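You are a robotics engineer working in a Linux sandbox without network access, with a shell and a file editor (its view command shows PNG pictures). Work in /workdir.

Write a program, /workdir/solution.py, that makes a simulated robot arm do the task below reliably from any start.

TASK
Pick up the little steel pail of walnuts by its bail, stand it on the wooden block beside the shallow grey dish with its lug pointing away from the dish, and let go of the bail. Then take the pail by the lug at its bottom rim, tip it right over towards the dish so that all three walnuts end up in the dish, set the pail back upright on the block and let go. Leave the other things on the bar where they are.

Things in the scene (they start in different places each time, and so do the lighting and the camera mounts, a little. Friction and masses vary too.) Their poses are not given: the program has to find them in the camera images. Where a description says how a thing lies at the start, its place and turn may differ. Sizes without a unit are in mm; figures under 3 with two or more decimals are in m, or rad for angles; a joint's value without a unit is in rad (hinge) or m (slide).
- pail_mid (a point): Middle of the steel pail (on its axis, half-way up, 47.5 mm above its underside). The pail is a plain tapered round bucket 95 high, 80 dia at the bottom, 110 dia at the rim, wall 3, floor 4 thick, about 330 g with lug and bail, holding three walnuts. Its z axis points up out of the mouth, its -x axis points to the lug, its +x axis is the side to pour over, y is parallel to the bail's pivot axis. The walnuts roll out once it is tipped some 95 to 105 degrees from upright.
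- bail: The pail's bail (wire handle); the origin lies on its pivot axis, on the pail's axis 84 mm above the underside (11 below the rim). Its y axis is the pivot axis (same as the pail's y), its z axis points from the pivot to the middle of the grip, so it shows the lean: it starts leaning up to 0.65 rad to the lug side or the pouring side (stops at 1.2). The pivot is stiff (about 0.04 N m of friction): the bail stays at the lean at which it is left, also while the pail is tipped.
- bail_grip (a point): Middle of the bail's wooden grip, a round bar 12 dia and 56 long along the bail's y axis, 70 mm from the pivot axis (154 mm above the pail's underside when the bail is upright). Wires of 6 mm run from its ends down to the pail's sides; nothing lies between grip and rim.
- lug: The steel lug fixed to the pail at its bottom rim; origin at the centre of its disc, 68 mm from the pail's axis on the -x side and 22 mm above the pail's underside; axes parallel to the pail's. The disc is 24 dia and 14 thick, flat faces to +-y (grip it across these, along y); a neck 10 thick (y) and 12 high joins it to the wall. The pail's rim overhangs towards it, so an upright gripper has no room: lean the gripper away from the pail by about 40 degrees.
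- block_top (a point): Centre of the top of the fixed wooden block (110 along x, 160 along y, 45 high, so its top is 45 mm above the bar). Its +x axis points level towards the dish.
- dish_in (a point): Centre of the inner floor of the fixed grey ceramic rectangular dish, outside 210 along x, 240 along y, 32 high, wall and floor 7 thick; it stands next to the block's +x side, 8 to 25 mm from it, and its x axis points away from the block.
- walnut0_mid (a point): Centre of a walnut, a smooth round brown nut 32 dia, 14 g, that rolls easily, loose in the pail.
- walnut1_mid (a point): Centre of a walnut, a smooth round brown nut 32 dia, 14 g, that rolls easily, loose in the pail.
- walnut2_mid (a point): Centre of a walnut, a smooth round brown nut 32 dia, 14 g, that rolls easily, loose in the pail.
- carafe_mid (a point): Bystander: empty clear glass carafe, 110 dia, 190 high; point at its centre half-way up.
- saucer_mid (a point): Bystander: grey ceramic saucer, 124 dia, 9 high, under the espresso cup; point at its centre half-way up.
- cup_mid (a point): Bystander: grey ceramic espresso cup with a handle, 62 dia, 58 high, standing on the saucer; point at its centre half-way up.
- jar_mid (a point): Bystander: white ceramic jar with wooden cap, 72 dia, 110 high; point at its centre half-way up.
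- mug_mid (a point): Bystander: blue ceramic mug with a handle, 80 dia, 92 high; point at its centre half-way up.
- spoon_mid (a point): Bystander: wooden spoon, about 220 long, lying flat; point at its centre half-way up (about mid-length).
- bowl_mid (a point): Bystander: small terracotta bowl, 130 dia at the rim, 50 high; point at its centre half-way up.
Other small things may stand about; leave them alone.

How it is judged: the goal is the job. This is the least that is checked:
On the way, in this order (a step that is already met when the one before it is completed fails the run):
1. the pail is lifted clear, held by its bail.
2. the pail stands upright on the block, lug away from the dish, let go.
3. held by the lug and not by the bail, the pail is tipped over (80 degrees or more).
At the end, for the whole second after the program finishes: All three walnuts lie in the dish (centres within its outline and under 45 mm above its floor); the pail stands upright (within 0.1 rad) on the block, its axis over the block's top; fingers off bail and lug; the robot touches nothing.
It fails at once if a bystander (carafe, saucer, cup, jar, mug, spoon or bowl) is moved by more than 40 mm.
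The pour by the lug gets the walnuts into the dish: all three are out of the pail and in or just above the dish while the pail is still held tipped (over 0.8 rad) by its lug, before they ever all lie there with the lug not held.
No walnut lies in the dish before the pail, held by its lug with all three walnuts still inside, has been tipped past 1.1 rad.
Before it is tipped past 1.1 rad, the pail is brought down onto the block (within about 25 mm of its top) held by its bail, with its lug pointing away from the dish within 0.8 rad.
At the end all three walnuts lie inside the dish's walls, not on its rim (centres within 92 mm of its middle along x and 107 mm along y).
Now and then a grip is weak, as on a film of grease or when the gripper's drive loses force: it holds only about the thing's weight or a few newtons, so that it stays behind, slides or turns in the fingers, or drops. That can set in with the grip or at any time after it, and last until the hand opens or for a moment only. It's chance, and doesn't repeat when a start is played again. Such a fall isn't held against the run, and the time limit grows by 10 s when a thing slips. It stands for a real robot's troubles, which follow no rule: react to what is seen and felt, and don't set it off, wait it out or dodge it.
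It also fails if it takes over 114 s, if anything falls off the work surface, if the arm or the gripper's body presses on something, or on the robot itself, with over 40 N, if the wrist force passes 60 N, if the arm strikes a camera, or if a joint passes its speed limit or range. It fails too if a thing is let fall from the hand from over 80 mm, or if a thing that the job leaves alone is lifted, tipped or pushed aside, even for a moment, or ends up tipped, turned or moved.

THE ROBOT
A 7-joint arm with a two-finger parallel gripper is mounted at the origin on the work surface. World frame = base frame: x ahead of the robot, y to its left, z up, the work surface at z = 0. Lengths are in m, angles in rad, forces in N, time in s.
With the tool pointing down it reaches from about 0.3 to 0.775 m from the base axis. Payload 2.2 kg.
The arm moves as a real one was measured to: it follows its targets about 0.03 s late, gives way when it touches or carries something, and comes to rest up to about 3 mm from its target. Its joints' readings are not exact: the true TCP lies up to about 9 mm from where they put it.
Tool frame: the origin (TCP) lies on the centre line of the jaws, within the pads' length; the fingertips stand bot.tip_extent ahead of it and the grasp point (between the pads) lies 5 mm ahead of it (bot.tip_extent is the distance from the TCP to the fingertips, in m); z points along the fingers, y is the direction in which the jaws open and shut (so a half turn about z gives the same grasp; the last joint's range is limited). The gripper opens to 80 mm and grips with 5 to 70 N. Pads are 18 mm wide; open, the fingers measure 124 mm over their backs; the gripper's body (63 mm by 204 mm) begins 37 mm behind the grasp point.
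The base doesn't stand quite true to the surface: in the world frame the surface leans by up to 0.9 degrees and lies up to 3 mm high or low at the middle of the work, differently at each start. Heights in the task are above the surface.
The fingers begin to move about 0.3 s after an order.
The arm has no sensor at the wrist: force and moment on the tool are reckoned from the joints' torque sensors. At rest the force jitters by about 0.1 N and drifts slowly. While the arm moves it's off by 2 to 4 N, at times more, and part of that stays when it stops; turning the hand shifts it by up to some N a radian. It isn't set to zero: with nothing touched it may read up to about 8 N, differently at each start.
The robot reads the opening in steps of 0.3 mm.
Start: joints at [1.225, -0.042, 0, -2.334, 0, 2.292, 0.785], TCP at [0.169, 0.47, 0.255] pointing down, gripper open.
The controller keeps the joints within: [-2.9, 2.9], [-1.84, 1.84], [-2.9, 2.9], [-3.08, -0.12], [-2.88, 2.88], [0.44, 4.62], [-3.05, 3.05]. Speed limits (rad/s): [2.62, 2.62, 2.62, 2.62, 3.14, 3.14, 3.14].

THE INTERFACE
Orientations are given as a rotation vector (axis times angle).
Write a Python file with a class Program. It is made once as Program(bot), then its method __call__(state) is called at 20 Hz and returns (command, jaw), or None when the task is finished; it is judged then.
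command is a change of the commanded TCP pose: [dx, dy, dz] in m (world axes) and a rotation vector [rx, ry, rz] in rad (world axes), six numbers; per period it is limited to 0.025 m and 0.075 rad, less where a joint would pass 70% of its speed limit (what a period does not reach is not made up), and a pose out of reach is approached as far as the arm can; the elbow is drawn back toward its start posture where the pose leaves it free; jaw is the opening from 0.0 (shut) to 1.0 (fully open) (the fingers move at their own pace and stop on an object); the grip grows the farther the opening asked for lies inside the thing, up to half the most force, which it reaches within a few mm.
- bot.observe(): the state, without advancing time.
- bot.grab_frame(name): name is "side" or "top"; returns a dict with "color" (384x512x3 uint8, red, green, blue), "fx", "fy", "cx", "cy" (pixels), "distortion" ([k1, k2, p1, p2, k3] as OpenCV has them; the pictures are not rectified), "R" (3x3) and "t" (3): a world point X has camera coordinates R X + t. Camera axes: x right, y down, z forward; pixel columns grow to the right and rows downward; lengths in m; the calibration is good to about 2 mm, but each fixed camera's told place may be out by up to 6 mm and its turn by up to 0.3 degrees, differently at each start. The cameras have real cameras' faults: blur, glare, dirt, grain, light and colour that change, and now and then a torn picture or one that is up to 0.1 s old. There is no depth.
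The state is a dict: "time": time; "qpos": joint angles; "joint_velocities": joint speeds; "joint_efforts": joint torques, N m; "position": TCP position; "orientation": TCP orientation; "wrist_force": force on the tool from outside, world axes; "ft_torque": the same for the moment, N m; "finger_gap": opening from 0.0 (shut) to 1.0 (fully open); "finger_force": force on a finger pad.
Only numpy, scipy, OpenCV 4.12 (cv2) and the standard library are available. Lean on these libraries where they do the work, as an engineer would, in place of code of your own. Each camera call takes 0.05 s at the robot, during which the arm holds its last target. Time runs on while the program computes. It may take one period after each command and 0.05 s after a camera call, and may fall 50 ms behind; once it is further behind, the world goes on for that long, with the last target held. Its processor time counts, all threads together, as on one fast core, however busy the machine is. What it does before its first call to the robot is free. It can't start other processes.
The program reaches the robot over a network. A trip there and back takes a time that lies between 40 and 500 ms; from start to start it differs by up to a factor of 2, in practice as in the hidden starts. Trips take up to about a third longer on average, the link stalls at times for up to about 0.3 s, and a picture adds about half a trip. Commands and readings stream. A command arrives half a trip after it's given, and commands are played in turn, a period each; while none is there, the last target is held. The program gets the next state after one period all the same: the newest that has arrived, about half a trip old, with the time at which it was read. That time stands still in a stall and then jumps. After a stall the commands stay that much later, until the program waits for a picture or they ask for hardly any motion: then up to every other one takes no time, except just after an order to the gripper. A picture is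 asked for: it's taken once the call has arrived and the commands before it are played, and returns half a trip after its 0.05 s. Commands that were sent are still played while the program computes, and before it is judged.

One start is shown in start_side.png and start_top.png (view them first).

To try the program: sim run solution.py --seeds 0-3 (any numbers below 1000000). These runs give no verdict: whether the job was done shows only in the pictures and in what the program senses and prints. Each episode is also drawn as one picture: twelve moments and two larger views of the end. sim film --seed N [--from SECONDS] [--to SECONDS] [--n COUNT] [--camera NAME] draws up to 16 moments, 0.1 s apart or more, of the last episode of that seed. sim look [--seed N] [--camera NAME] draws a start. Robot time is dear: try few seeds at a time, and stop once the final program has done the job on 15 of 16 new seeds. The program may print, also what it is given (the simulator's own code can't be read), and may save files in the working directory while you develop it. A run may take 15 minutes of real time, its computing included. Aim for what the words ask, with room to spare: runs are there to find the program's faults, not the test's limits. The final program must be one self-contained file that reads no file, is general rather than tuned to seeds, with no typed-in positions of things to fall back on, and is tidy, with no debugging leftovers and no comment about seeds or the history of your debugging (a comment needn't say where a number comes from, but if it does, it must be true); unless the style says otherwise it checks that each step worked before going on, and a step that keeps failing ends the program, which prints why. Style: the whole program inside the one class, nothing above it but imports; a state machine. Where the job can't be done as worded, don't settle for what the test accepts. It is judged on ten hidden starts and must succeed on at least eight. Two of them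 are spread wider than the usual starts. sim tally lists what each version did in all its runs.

View /workdir/start_side.png

View /workdir/start_top.png

```bash
cd /workdir; ls -la; sim --help; sim run --help; sim look --help; sim film --help; nproc; python3 -c "import numpy,scipy,cv2;print(numpy.__version__,scipy.__version__,cv2.__version__)"; pip list 2>/dev/null
```

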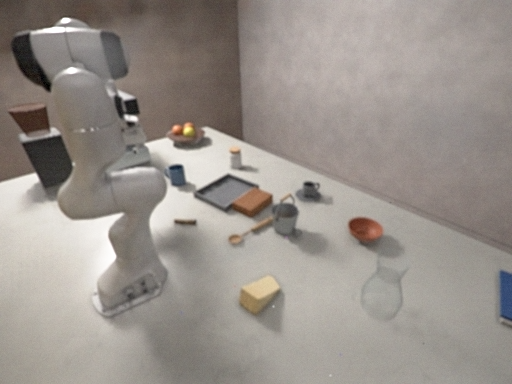

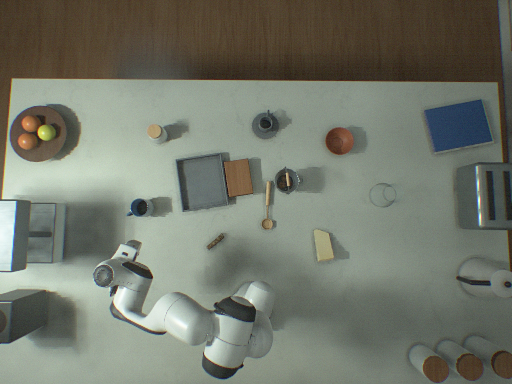

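```text
total 580
drwxr-xr-x  3 agent agent   4096 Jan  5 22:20 .
drwxr-xr-x 23 root  root    4096 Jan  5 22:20 ..
drwxr-xr-x  2 agent agent   4096 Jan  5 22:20 pics
-rw-r--r--  1 agent agent 263343 Jan  1  1970 start_side.png
-rw-r--r--  1 agent agent 312437 Jan  1  1970 start_top.png
usage: sim [-h] {run,look,film,tally} ...

positional arguments:
  {run,look,film,tally}

options:
  -h, --help            show this help message and exit
usage: sim run [-h] [--seeds SEEDS] [--film] program

positional arguments:
  program

options:
  -h, --help     show this help message and exit
  --seeds SEEDS
  --film
usage: sim look [-h] [--seed SEED] [--camera CAMERA]

options:
  -h, --help       show this help message and exit
  --seed SEED
  --camera CAMERA
usage: sim film [-h] [--seed SEED] [--from START] [--to STOP] [--n N]
                [--camera CAMERA]

options:
  -h, --help       show this help message and exit
  --seed SEED
  --from START
  --to STOP
  --n N
  --camera CAMERA
4
2.3.5 1.16.1 4.12.0
```

```bash
cd /workdir; mkdir -p data; cat > cap.py <<'E'
import numpy as np, pickle, time, os
class Program:
    def __init__(s,bot):
        s.bot=bot
        st=bot.observe()
        print(st, bot.tip_extent, [a for a in dir(bot) if a[0]!='_'])
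        fr={'side':[], 'top':[]}
        for i in range(5):
            for c in fr:
                fr[c].append(bot.grab_frame(c))
            print(bot.observe()['time'])
        for c in fr: print({k:v for k,v in fr[c][0].items() if k!='color'})
        n='data/cap_%d.pkl'%(time.time()*1000%1e9)
        print(n, os.getcwd())
        pickle.dump((st,fr),open(n,'wb'))
    def __call__(s,st): return None
E
time sim run cap.py --seeds 0-3; ls data pics
```

```text
seed 0: ran (4.23 s)
  peaks (forces smoothed over 0.04 s; joint_speed as a share of its limit): {'wrist_N': 0.03, 'joint_speed': 0.0}
  printed:
    {'time': 0.0, 'qpos': array([ 1.22472250e+00, -4.24750861e-02,  1.01985279e-04, -2.33650365e+00,
            3.79127479e-05,  2.29219066e+00,  7.85420600e-01]), 'joint_velocities': array([-0.00353114, -0.00149346, -0.00293523, -0.00017208,  0.00172657,
            0.00532132,  0.00043563]), 'joint_efforts': array([  0.44653921, -28.28887201,   0.45783075,  21.65519496,
             0.59024827,   2.31121201,   0.04003625]), 'position': array([0.16924808, 0.46952984, 0.25416904]), 'orientation': array([ 2.56984625e+00,  1.80526333e+00, -2.38328463e-03]), 'wrist_force': array([ 1.34729118,  1.33165178, -2.15027795]), 'ft_torque': array([ 0.16887897, -0.31582018, -0.0904637 ]), 'finger_force': 0.0, 'finger_gap': 0.9986086956521739} 0.0136 ['IKError', 'grab_frame', 'observe', 'tip_extent']
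    0.5417
    1.0917
    1.6583
    2.25
    2.8667
    {'fx': 278.6346666666667, 'fy': 278.6346666666667, 'cx': 263.22266666666667, 'cy': 191.11599999999999, 'distortion': array([0., 0., 0., 0., 0.]), 'R': array([[ 0.73323092, -0.67997754,  0.00172134],
           [-0.34610297, -0.37538512, -0.85982483],
           [ 0.58530774,  0.6298544 , -0.51058622]]), 't': array([-0.39823386,  0.27862835,  0.92241498])}
    {'fx': 391.672, 'fy': 391.672, 'cx': 253.02800000000002, 'cy': 173.652, 'distortion': array([0., 0., 0., 0., 0.]), 'R': array([[-0.00733886, -0.99994427, -0.00758939],
           [-0.99318033,  0.00817192, -0.11630156],
           [ 0.11635709,  0.00668411, -0.99318495]]), 't': array([-0.00636582,  0.54012526,  1.74299024])}
    data/cap_187908205.pkl /workdir
seed 1: ran (4.25 s)
  peaks (forces smoothed over 0.04 s; joint_speed as a share of its limit): {'wrist_N': 0.03, 'joint_speed': 0.0}
  printed:
    {'time': 0.0, 'qpos': array([ 1.22474865e+00, -4.24737187e-02,  9.98766421e-05, -2.33650879e+00,
            3.94866839e-05,  2.29219963e+00,  7.85415219e-01]), 'joint_velocities': array([-0.00303   ,  0.00021188,  0.00368473,  0.00286135,  0.00217091,
            0.00295466,  0.00130939]), 'joint_efforts': array([  0.10205557, -27.45538857,   0.14168491,  22.69000835,
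             0.46105076,   2.99256456,   0.03124165]), 'position': array([0.16923654, 0.46953368, 0.25416694]), 'orientation': array([ 2.56982263e+00,  1.80530121e+00, -2.38123982e-03]), 'wrist_force': array([-0.14920523, -2.16632656, -0.57867546]), 'ft_torque': array([-0.09360165,  0.02783124, -0.09649378]), 'finger_force': 0.0, 'finger_gap': 0.9986086956521739} 0.0136 ['IKError', 'grab_frame', 'observe', 'tip_extent']
    0.4583
    1.0917
    1.6667
    2.2583
    2.875
    {'fx': 278.6346666666667, 'fy': 278.6346666666667, 'cx': 263.22266666666667, 'cy': 191.11599999999999, 'distortion': array([0., 0., 0., 0., 0.]), 'R': array([[ 0.71991516, -0.69335676, -0.03128201],
           [-0.38974592, -0.36655894, -0.844827  ],
           [ 0.57429981,  0.6203958 , -0.53412431]]), 't': array([-0.37757181,  0.30136844,  0.92677442])}
    {'fx': 391.672, 'fy': 391.672, 'cx': 253.02800000000002, 'cy': 173.652, 'distortion': array([0., 0., 0., 0., 0.]), 'R': array([[-0.0201033 , -0.99979166, -0.00353368],
           [-0.99370324,  0.02037029, -0.11017675],
           [ 0.11022578,  0.00129652, -0.99390573]]), 't': array([0.01782062, 0.53585556, 1.76630985])}
    data/cap_187908220.pkl /workdir
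seed 2: ran (4.08 s)
  peaks (forces smoothed over 0.04 s; joint_speed as a share of its limit): {'wrist_N': 0.04, 'joint_speed': 0.0}
  printed:
    {'time': 0.0, 'qpos': array([ 1.22471815e+00, -4.24720397e-02,  9.93153685e-05, -2.33650347e+00,
            3.52443174e-05,  2.29220014e+00,  7.85416491e-01]), 'joint_velocities': array([ 0.00215145,  0.00013574,  0.00187339, -0.00368233,  0.00132476,
            0.00065712,  0.00062642]), 'joint_efforts': array([-1.43947543e-02, -2.85258232e+01, -4.33575810e-02,  2.23883636e+01,
            3.40310200e-01,  2.74668261e+00,  5.70999029e-02]), 'position': array([0.16925222, 0.46953025, 0.25416843]), 'orientation': array([ 2.56984915e+00,  1.80526316e+00, -2.37308208e-03]), 'wrist_force': array([-0.11197903, -0.08815644, -2.08397936]), 'ft_torque': array([ 0.0726345 ,  0.14219522, -0.01131083]), 'finger_force': 0.0, 'finger_gap': 0.9986086956521739} 0.0136 ['IKError', 'grab_frame', 'observe', 'tip_extent']
    0.5167
    1.0917
    1.6167
    2.15
    2.7
    {'fx': 278.6346666666667, 'fy': 278.6346666666667, 'cx': 263.22266666666667, 'cy': 191.11599999999999, 'distortion': array([0., 0., 0., 0., 0.]), 'R': array([[ 0.71709341, -0.69696396,  0.00427604],
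           [-0.36644334, -0.38223136, -0.84830329],
           [ 0.59287126,  0.60674577, -0.52949339]]), 't': array([-0.39931598,  0.29130935,  0.92915138])}
    {'fx': 391.672, 'fy': 391.672, 'cx': 253.02800000000002, 'cy': 173.652, 'distortion': array([0., 0., 0., 0., 0.]), 'R': array([[ 0.01451752, -0.99986149,  0.00813841],
           [-0.99223141, -0.01541154, -0.12344761],
           [ 0.12355594, -0.00628303, -0.99231772]]), 't': array([-0.01830016,  0.54402001,  1.76287466])}
    data/cap_187908232.pkl /workdir
seed 3: ran (5.73 s)
  peaks (forces smoothed over 0.04 s; joint_speed as a share of its limit): {'wrist_N': 0.03, 'joint_speed': 0.0}
  printed:
    {'time': 0.0, 'qpos': array([ 1.22463824e+00, -4.24737833e-02,  8.35369493e-05, -2.33650376e+00,
            4.09877514e-05,  2.29219491e+00,  7.85417894e-01]), 'joint_velocities': array([ 3.26146310e-04,  2.64293575e-03, -7.09727829e-04, -1.68158519e-03,
           -8.42773123e-05, -1.96988147e-03, -1.05246149e-04]), 'joint_efforts': array([  0.8203625 , -26.73829847,   0.75736101,  20.54147468,
             0.49878114,   2.30065201,   0.11461867]), 'position': array([0.16929621, 0.46951327, 0.25416872]), 'orientation': array([ 2.56994180e+00,  1.80513468e+00, -2.38250418e-03]), 'wrist_force': array([0.90120775, 0.59094601, 1.24548776]), 'ft_torque': array([ 0.07925639, -0.08720169, -0.02100505]), 'finger_force': 0.0, 'finger_gap': 0.9986086956521739} 0.0136 ['IKError', 'grab_frame', 'observe', 'tip_extent']
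    0.7167
    1.6333
    2.5
    3.4
    4.3083
    {'fx': 278.6346666666667, 'fy': 278.6346666666667, 'cx': 263.22266666666667, 'cy': 191.11599999999999, 'distortion': array([0., 0., 0., 0., 0.]), 'R': array([[ 0.71840817, -0.69533693,  0.01990604],
           [-0.3368653 , -0.37279437, -0.8646075 ],
           [ 0.60861439,  0.61443544, -0.5020534 ]]), 't': array([-0.38365299,  0.27461405,  0.90493885])}
    {'fx': 391.672, 'fy': 391.672, 'cx': 253.02800000000002, 'cy': 173.652, 'distortion': array([0., 0., 0., 0., 0.]), 'R': array([[ 0.02340371, -0.99969829, -0.00745613],
           [-0.99319255, -0.02239883, -0.11431034],
           [ 0.11410885,  0.01008065, -0.99341711]]), 't': array([1.62914216e-03, 5.18071547e-01, 1.76566898e+00])}
    data/cap_187908976.pkl /workdir
4 run
data:
cap_187908205.pkl
cap_187908220.pkl
cap_187908232.pkl
cap_187908976.pkl

pics:

real	0m7.563s
user	0m0.024s
sys	0m0.007s
```

```bash
cd /workdir; sim run cap.py --seeds 4-15 | grep -E "seed|pkl"; ls pics; cat > mont.py <<'E'
import pickle,glob,cv2,numpy as np
fs=sorted(glob.glob('data/cap_*.pkl'))
for c in ['top','side']:
    ims=[]
    for f in fs:
        st,fr=pickle.load(open(f,'rb'))
        im=fr[c][0]['color'][:,:,::-1]
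        im=im[70:300,110:400] if c=='top' else im[110:340,130:420]
        ims.append(cv2.resize(im,None,fx=1.6,fy=1.6,interpolation=cv2.INTER_CUBIC))
    cv2.imwrite(f'm_{c}.png',np.vstack([np.hstack(ims[i:i+4]) for i in range(0,16,4)]))
E
python3 mont.py; sim look --seed 1
```

View /workdir/m_top.png

View /workdir/m_side.png

```text
seed 4: ran (5.43 s)
    data/cap_187921349.pkl /workdir
seed 5: ran (5.78 s)
    data/cap_187921647.pkl /workdir
seed 6: ran (4.33 s)
    data/cap_187920809.pkl /workdir
seed 7: ran (5.92 s)
    data/cap_187921891.pkl /workdir
seed 8: ran (4.7 s)
    data/cap_187927379.pkl /workdir
seed 9: ran (4.98 s)
    data/cap_187928347.pkl /workdir
seed 10: ran (5.22 s)
    data/cap_187928523.pkl /workdir
seed 11: ran (4.17 s)
    data/cap_187928416.pkl /workdir
seed 12: ran (3.92 s)
    data/cap_187933490.pkl /workdir
seed 13: ran (4.06 s)
    data/cap_187934589.pkl /workdir
seed 14: ran (5.29 s)
    data/cap_187935130.pkl /workdir
seed 15: ran (5.03 s)
    data/cap_187935232.pkl /workdir
picture: /workdir/pics/look_1.png
```

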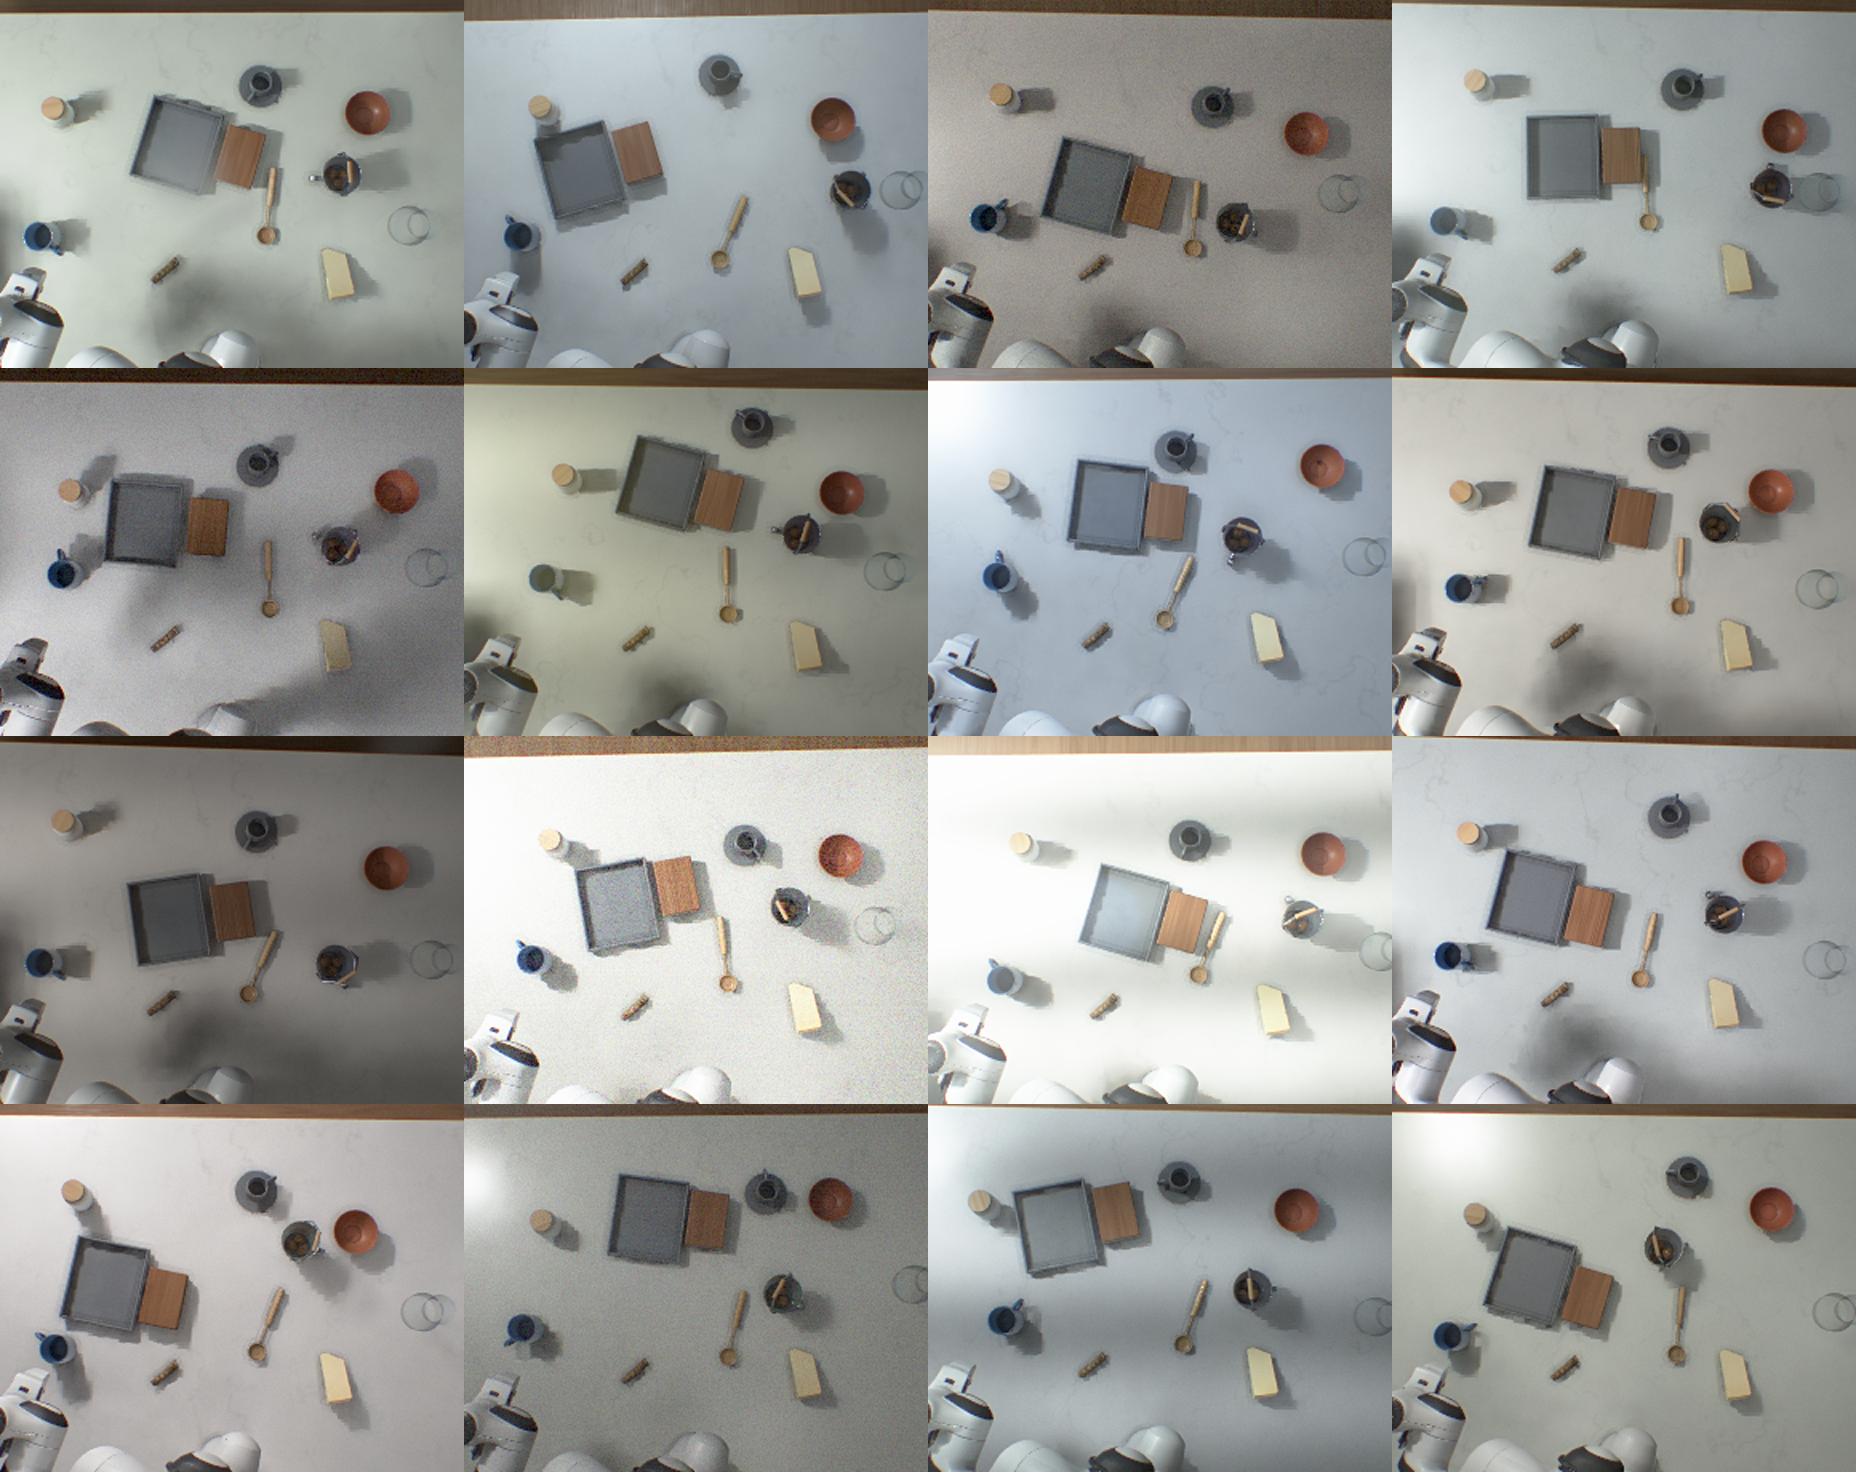

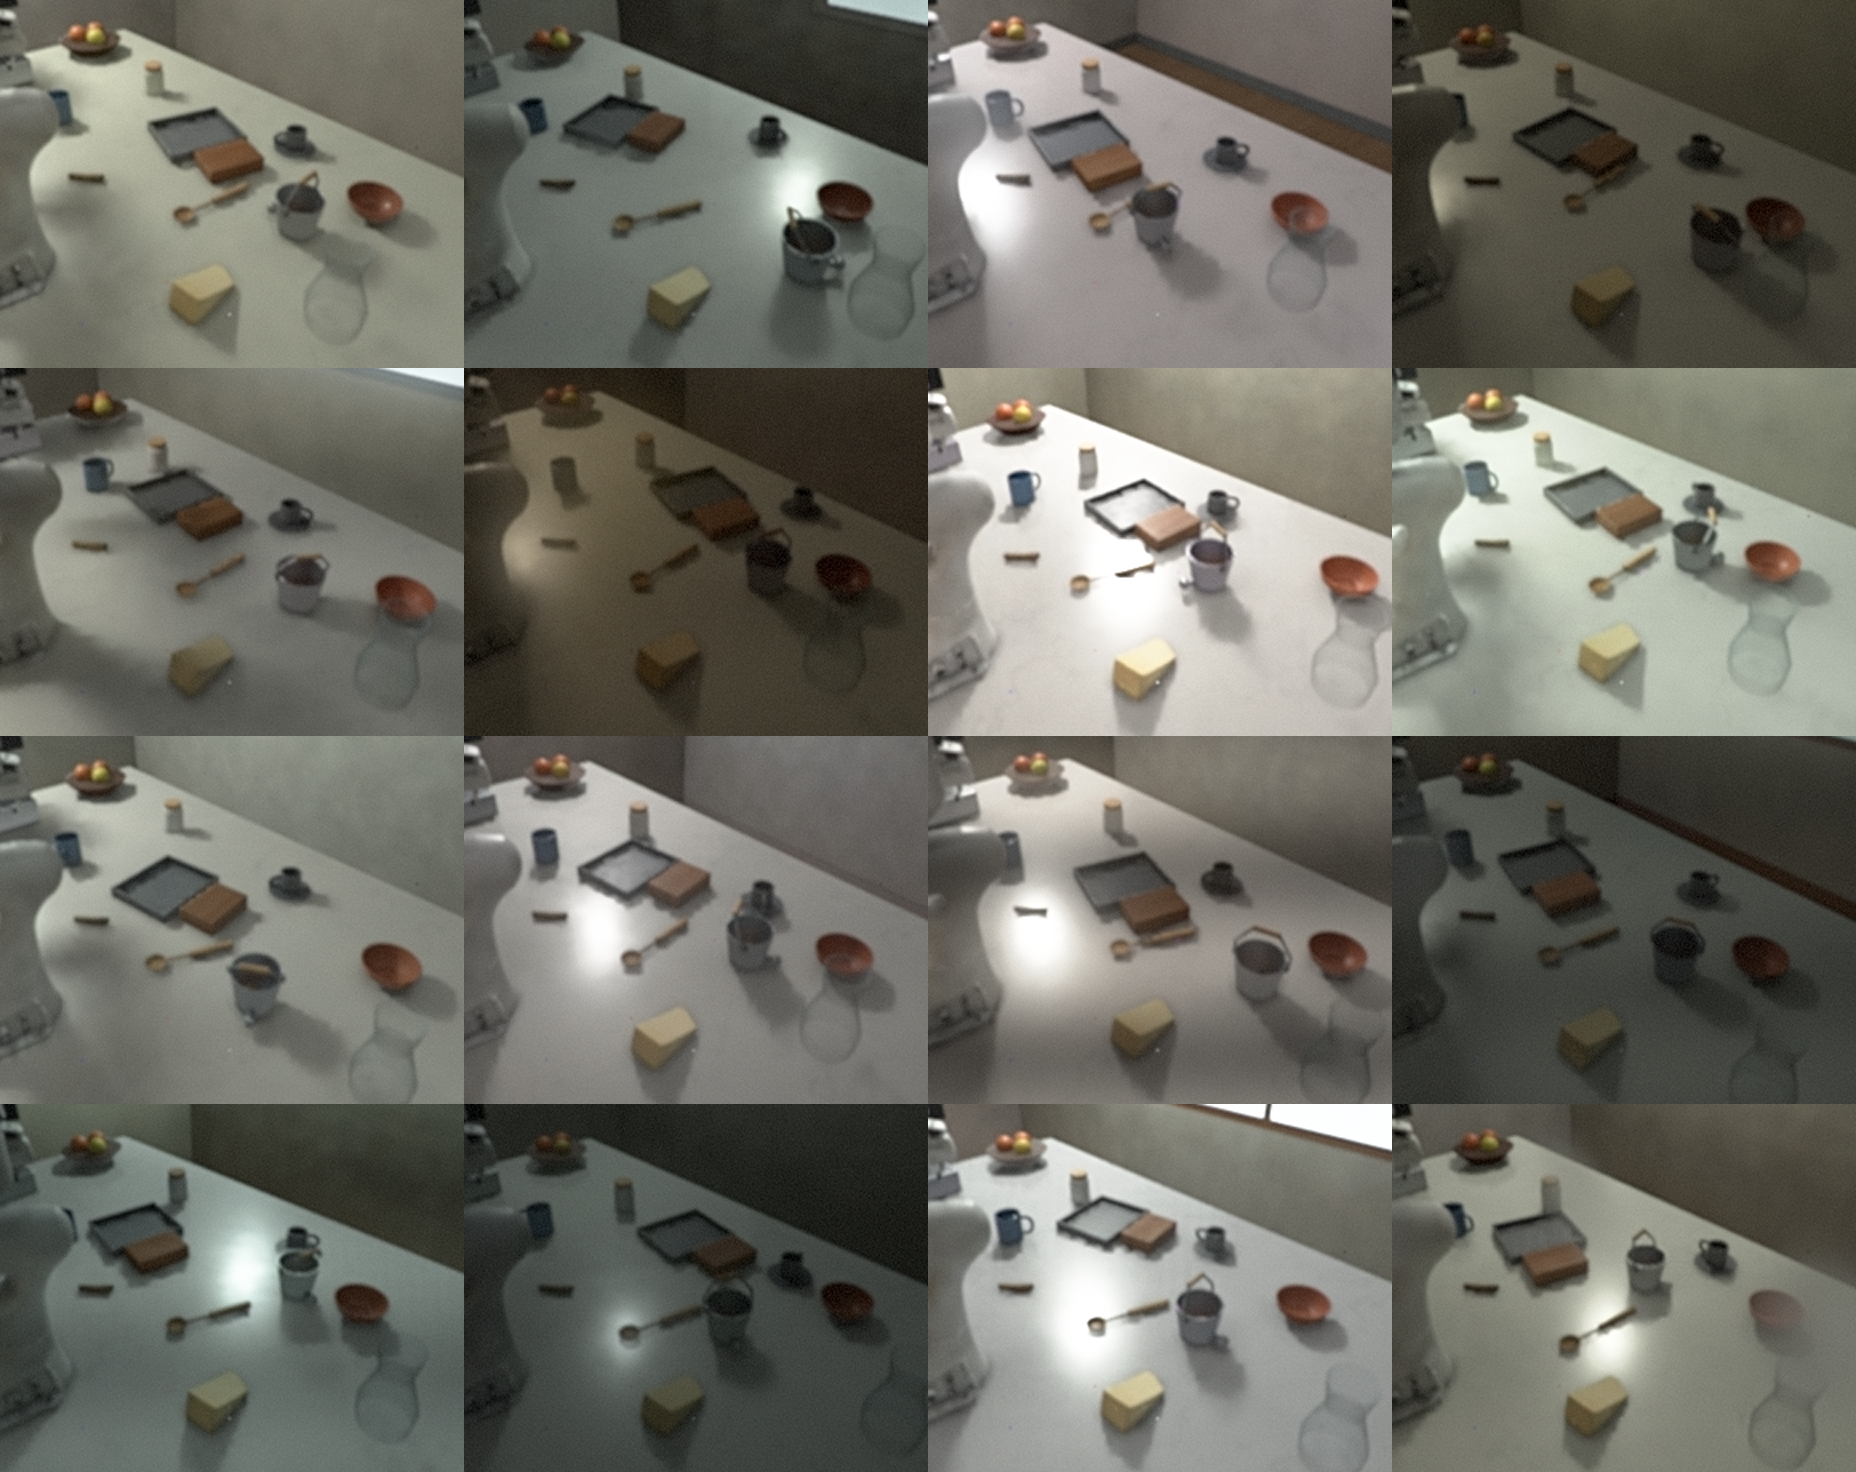

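```bash
cd /workdir; cat > zoom.py <<'E'
import pickle,glob,cv2,numpy as np
fs=sorted(glob.glob('data/cap_*.pkl'))
px=[(342,175),(850,190),(1236,222),(1772,187),(340,546),(801,533),(1243,536),(1719,524),(337,965),(791,906),(1303,918),(1724,914),(301,1241),(783,1293),(1252,1288),(1665,1247)]
ims=[]
for i,f in enumerate(fs):
    st,fr=pickle.load(open(f,'rb'))
    u=(px[i][0]%464)/1.6+110; v=(px[i][1]%368)/1.6+70
    c=fr['top'][0]; d=c['R'].T@np.array([(u-c['cx'])/c['fx'],(v-c['cy'])/c['fy'],1]); o=-c['R'].T@c['t']
    P=o+d*(0.095-o[2])/d[2]; print(i,P.round(3),o.round(3),(-fr['side'][0]['R'].T@fr['side'][0]['t']).round(3), c['distortion'])
    row=[]
    for n in ['top','side']:
        c=fr[n][0]; X=c['R']@(P-[0,0,.02])+c['t']; u=int(X[0]/X[2]*c['fx']+c['cx']); v=int(X[1]/X[2]*c['fy']+c['cy'])
        im=np.mean([k['color'] for k in fr[n]],0)[:,:,::-1]
        h=25 if n=='top' else 32
        im=im[v-h:v+h,u-h:u+h]; im=np.clip(im/np.percentile(im,95)*230,0,255).astype(np.uint8)
        row.append(cv2.resize(im,(250,250),interpolation=cv2.INTER_CUBIC))
    ims.append(np.hstack(row))
cv2.imwrite('z.png',np.vstack([np.hstack(ims[i:i+4]) for i in range(0,16,4)]))
E
python3 zoom.py
```

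View /workdir/z.png

View /workdir/pics/look_1.png

```text
0 [ 0.505 -0.319  0.095] [ 0.334 -0.022  1.794] [-0.151 -0.747  0.711] [0. 0. 0. 0. 0.]
1 [ 0.453 -0.423  0.095] [0.338 0.005 1.815] [-0.143 -0.726  0.738] [0. 0. 0. 0. 0.]
2 [ 0.385 -0.229  0.095] [3.220e-01 1.000e-03 1.817e+00] [-0.158 -0.731  0.741] [0. 0. 0. 0. 0.]
3 [ 0.461 -0.403  0.095] [ 0.313 -0.005  1.813] [-0.183 -0.72   0.699] [0. 0. 0. 0. 0.]
4 [ 0.507 -0.321  0.095] [ 0.372 -0.016  1.81 ] [-0.144 -0.743  0.735] [0. 0. 0. 0. 0.]
5 [ 0.539 -0.291  0.095] [ 0.333 -0.005  1.82 ] [-0.13  -0.752  0.754] [0. 0. 0. 0. 0.]
6 [ 0.511 -0.244  0.095] [ 0.326 -0.008  1.803] [-0.169 -0.74   0.724] [0. 0. 0. 0. 0.]
7 [ 0.563 -0.256  0.095] [ 0.3   -0.028  1.796] [-0.175 -0.754  0.722] [0. 0. 0. 0. 0.]
8 [ 0.364 -0.317  0.095] [0.357 0.014 1.809] [-0.133 -0.739  0.757] [0. 0. 0. 0. 0.]
9 [ 0.522 -0.275  0.095] [0.344 0.012 1.818] [-0.131 -0.721  0.747] [0. 0. 0. 0. 0.]
10 [ 0.477 -0.392  0.095] [0.312 0.004 1.819] [-0.149 -0.74   0.754] [0. 0. 0. 0. 0.]
11 [ 0.482 -0.299  0.095] [ 0.371 -0.017  1.826] [-0.127 -0.727  0.758] [0. 0. 0. 0. 0.]
12 [ 0.612 -0.204  0.095] [0.317 0.023 1.805] [-0.176 -0.717  0.747] [0. 0. 0. 0. 0.]
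13 [ 0.464 -0.246  0.095] [ 0.366 -0.007  1.821] [-0.159 -0.738  0.748] [0. 0. 0. 0. 0.]
14 [ 0.464 -0.269  0.095] [0.334 0.013 1.808] [-0.165 -0.74   0.732] [0. 0. 0. 0. 0.]
15 [ 0.581 -0.106  0.095] [ 0.318 -0.014  1.815] [-0.159 -0.738  0.732] [0. 0. 0. 0. 0.]
```

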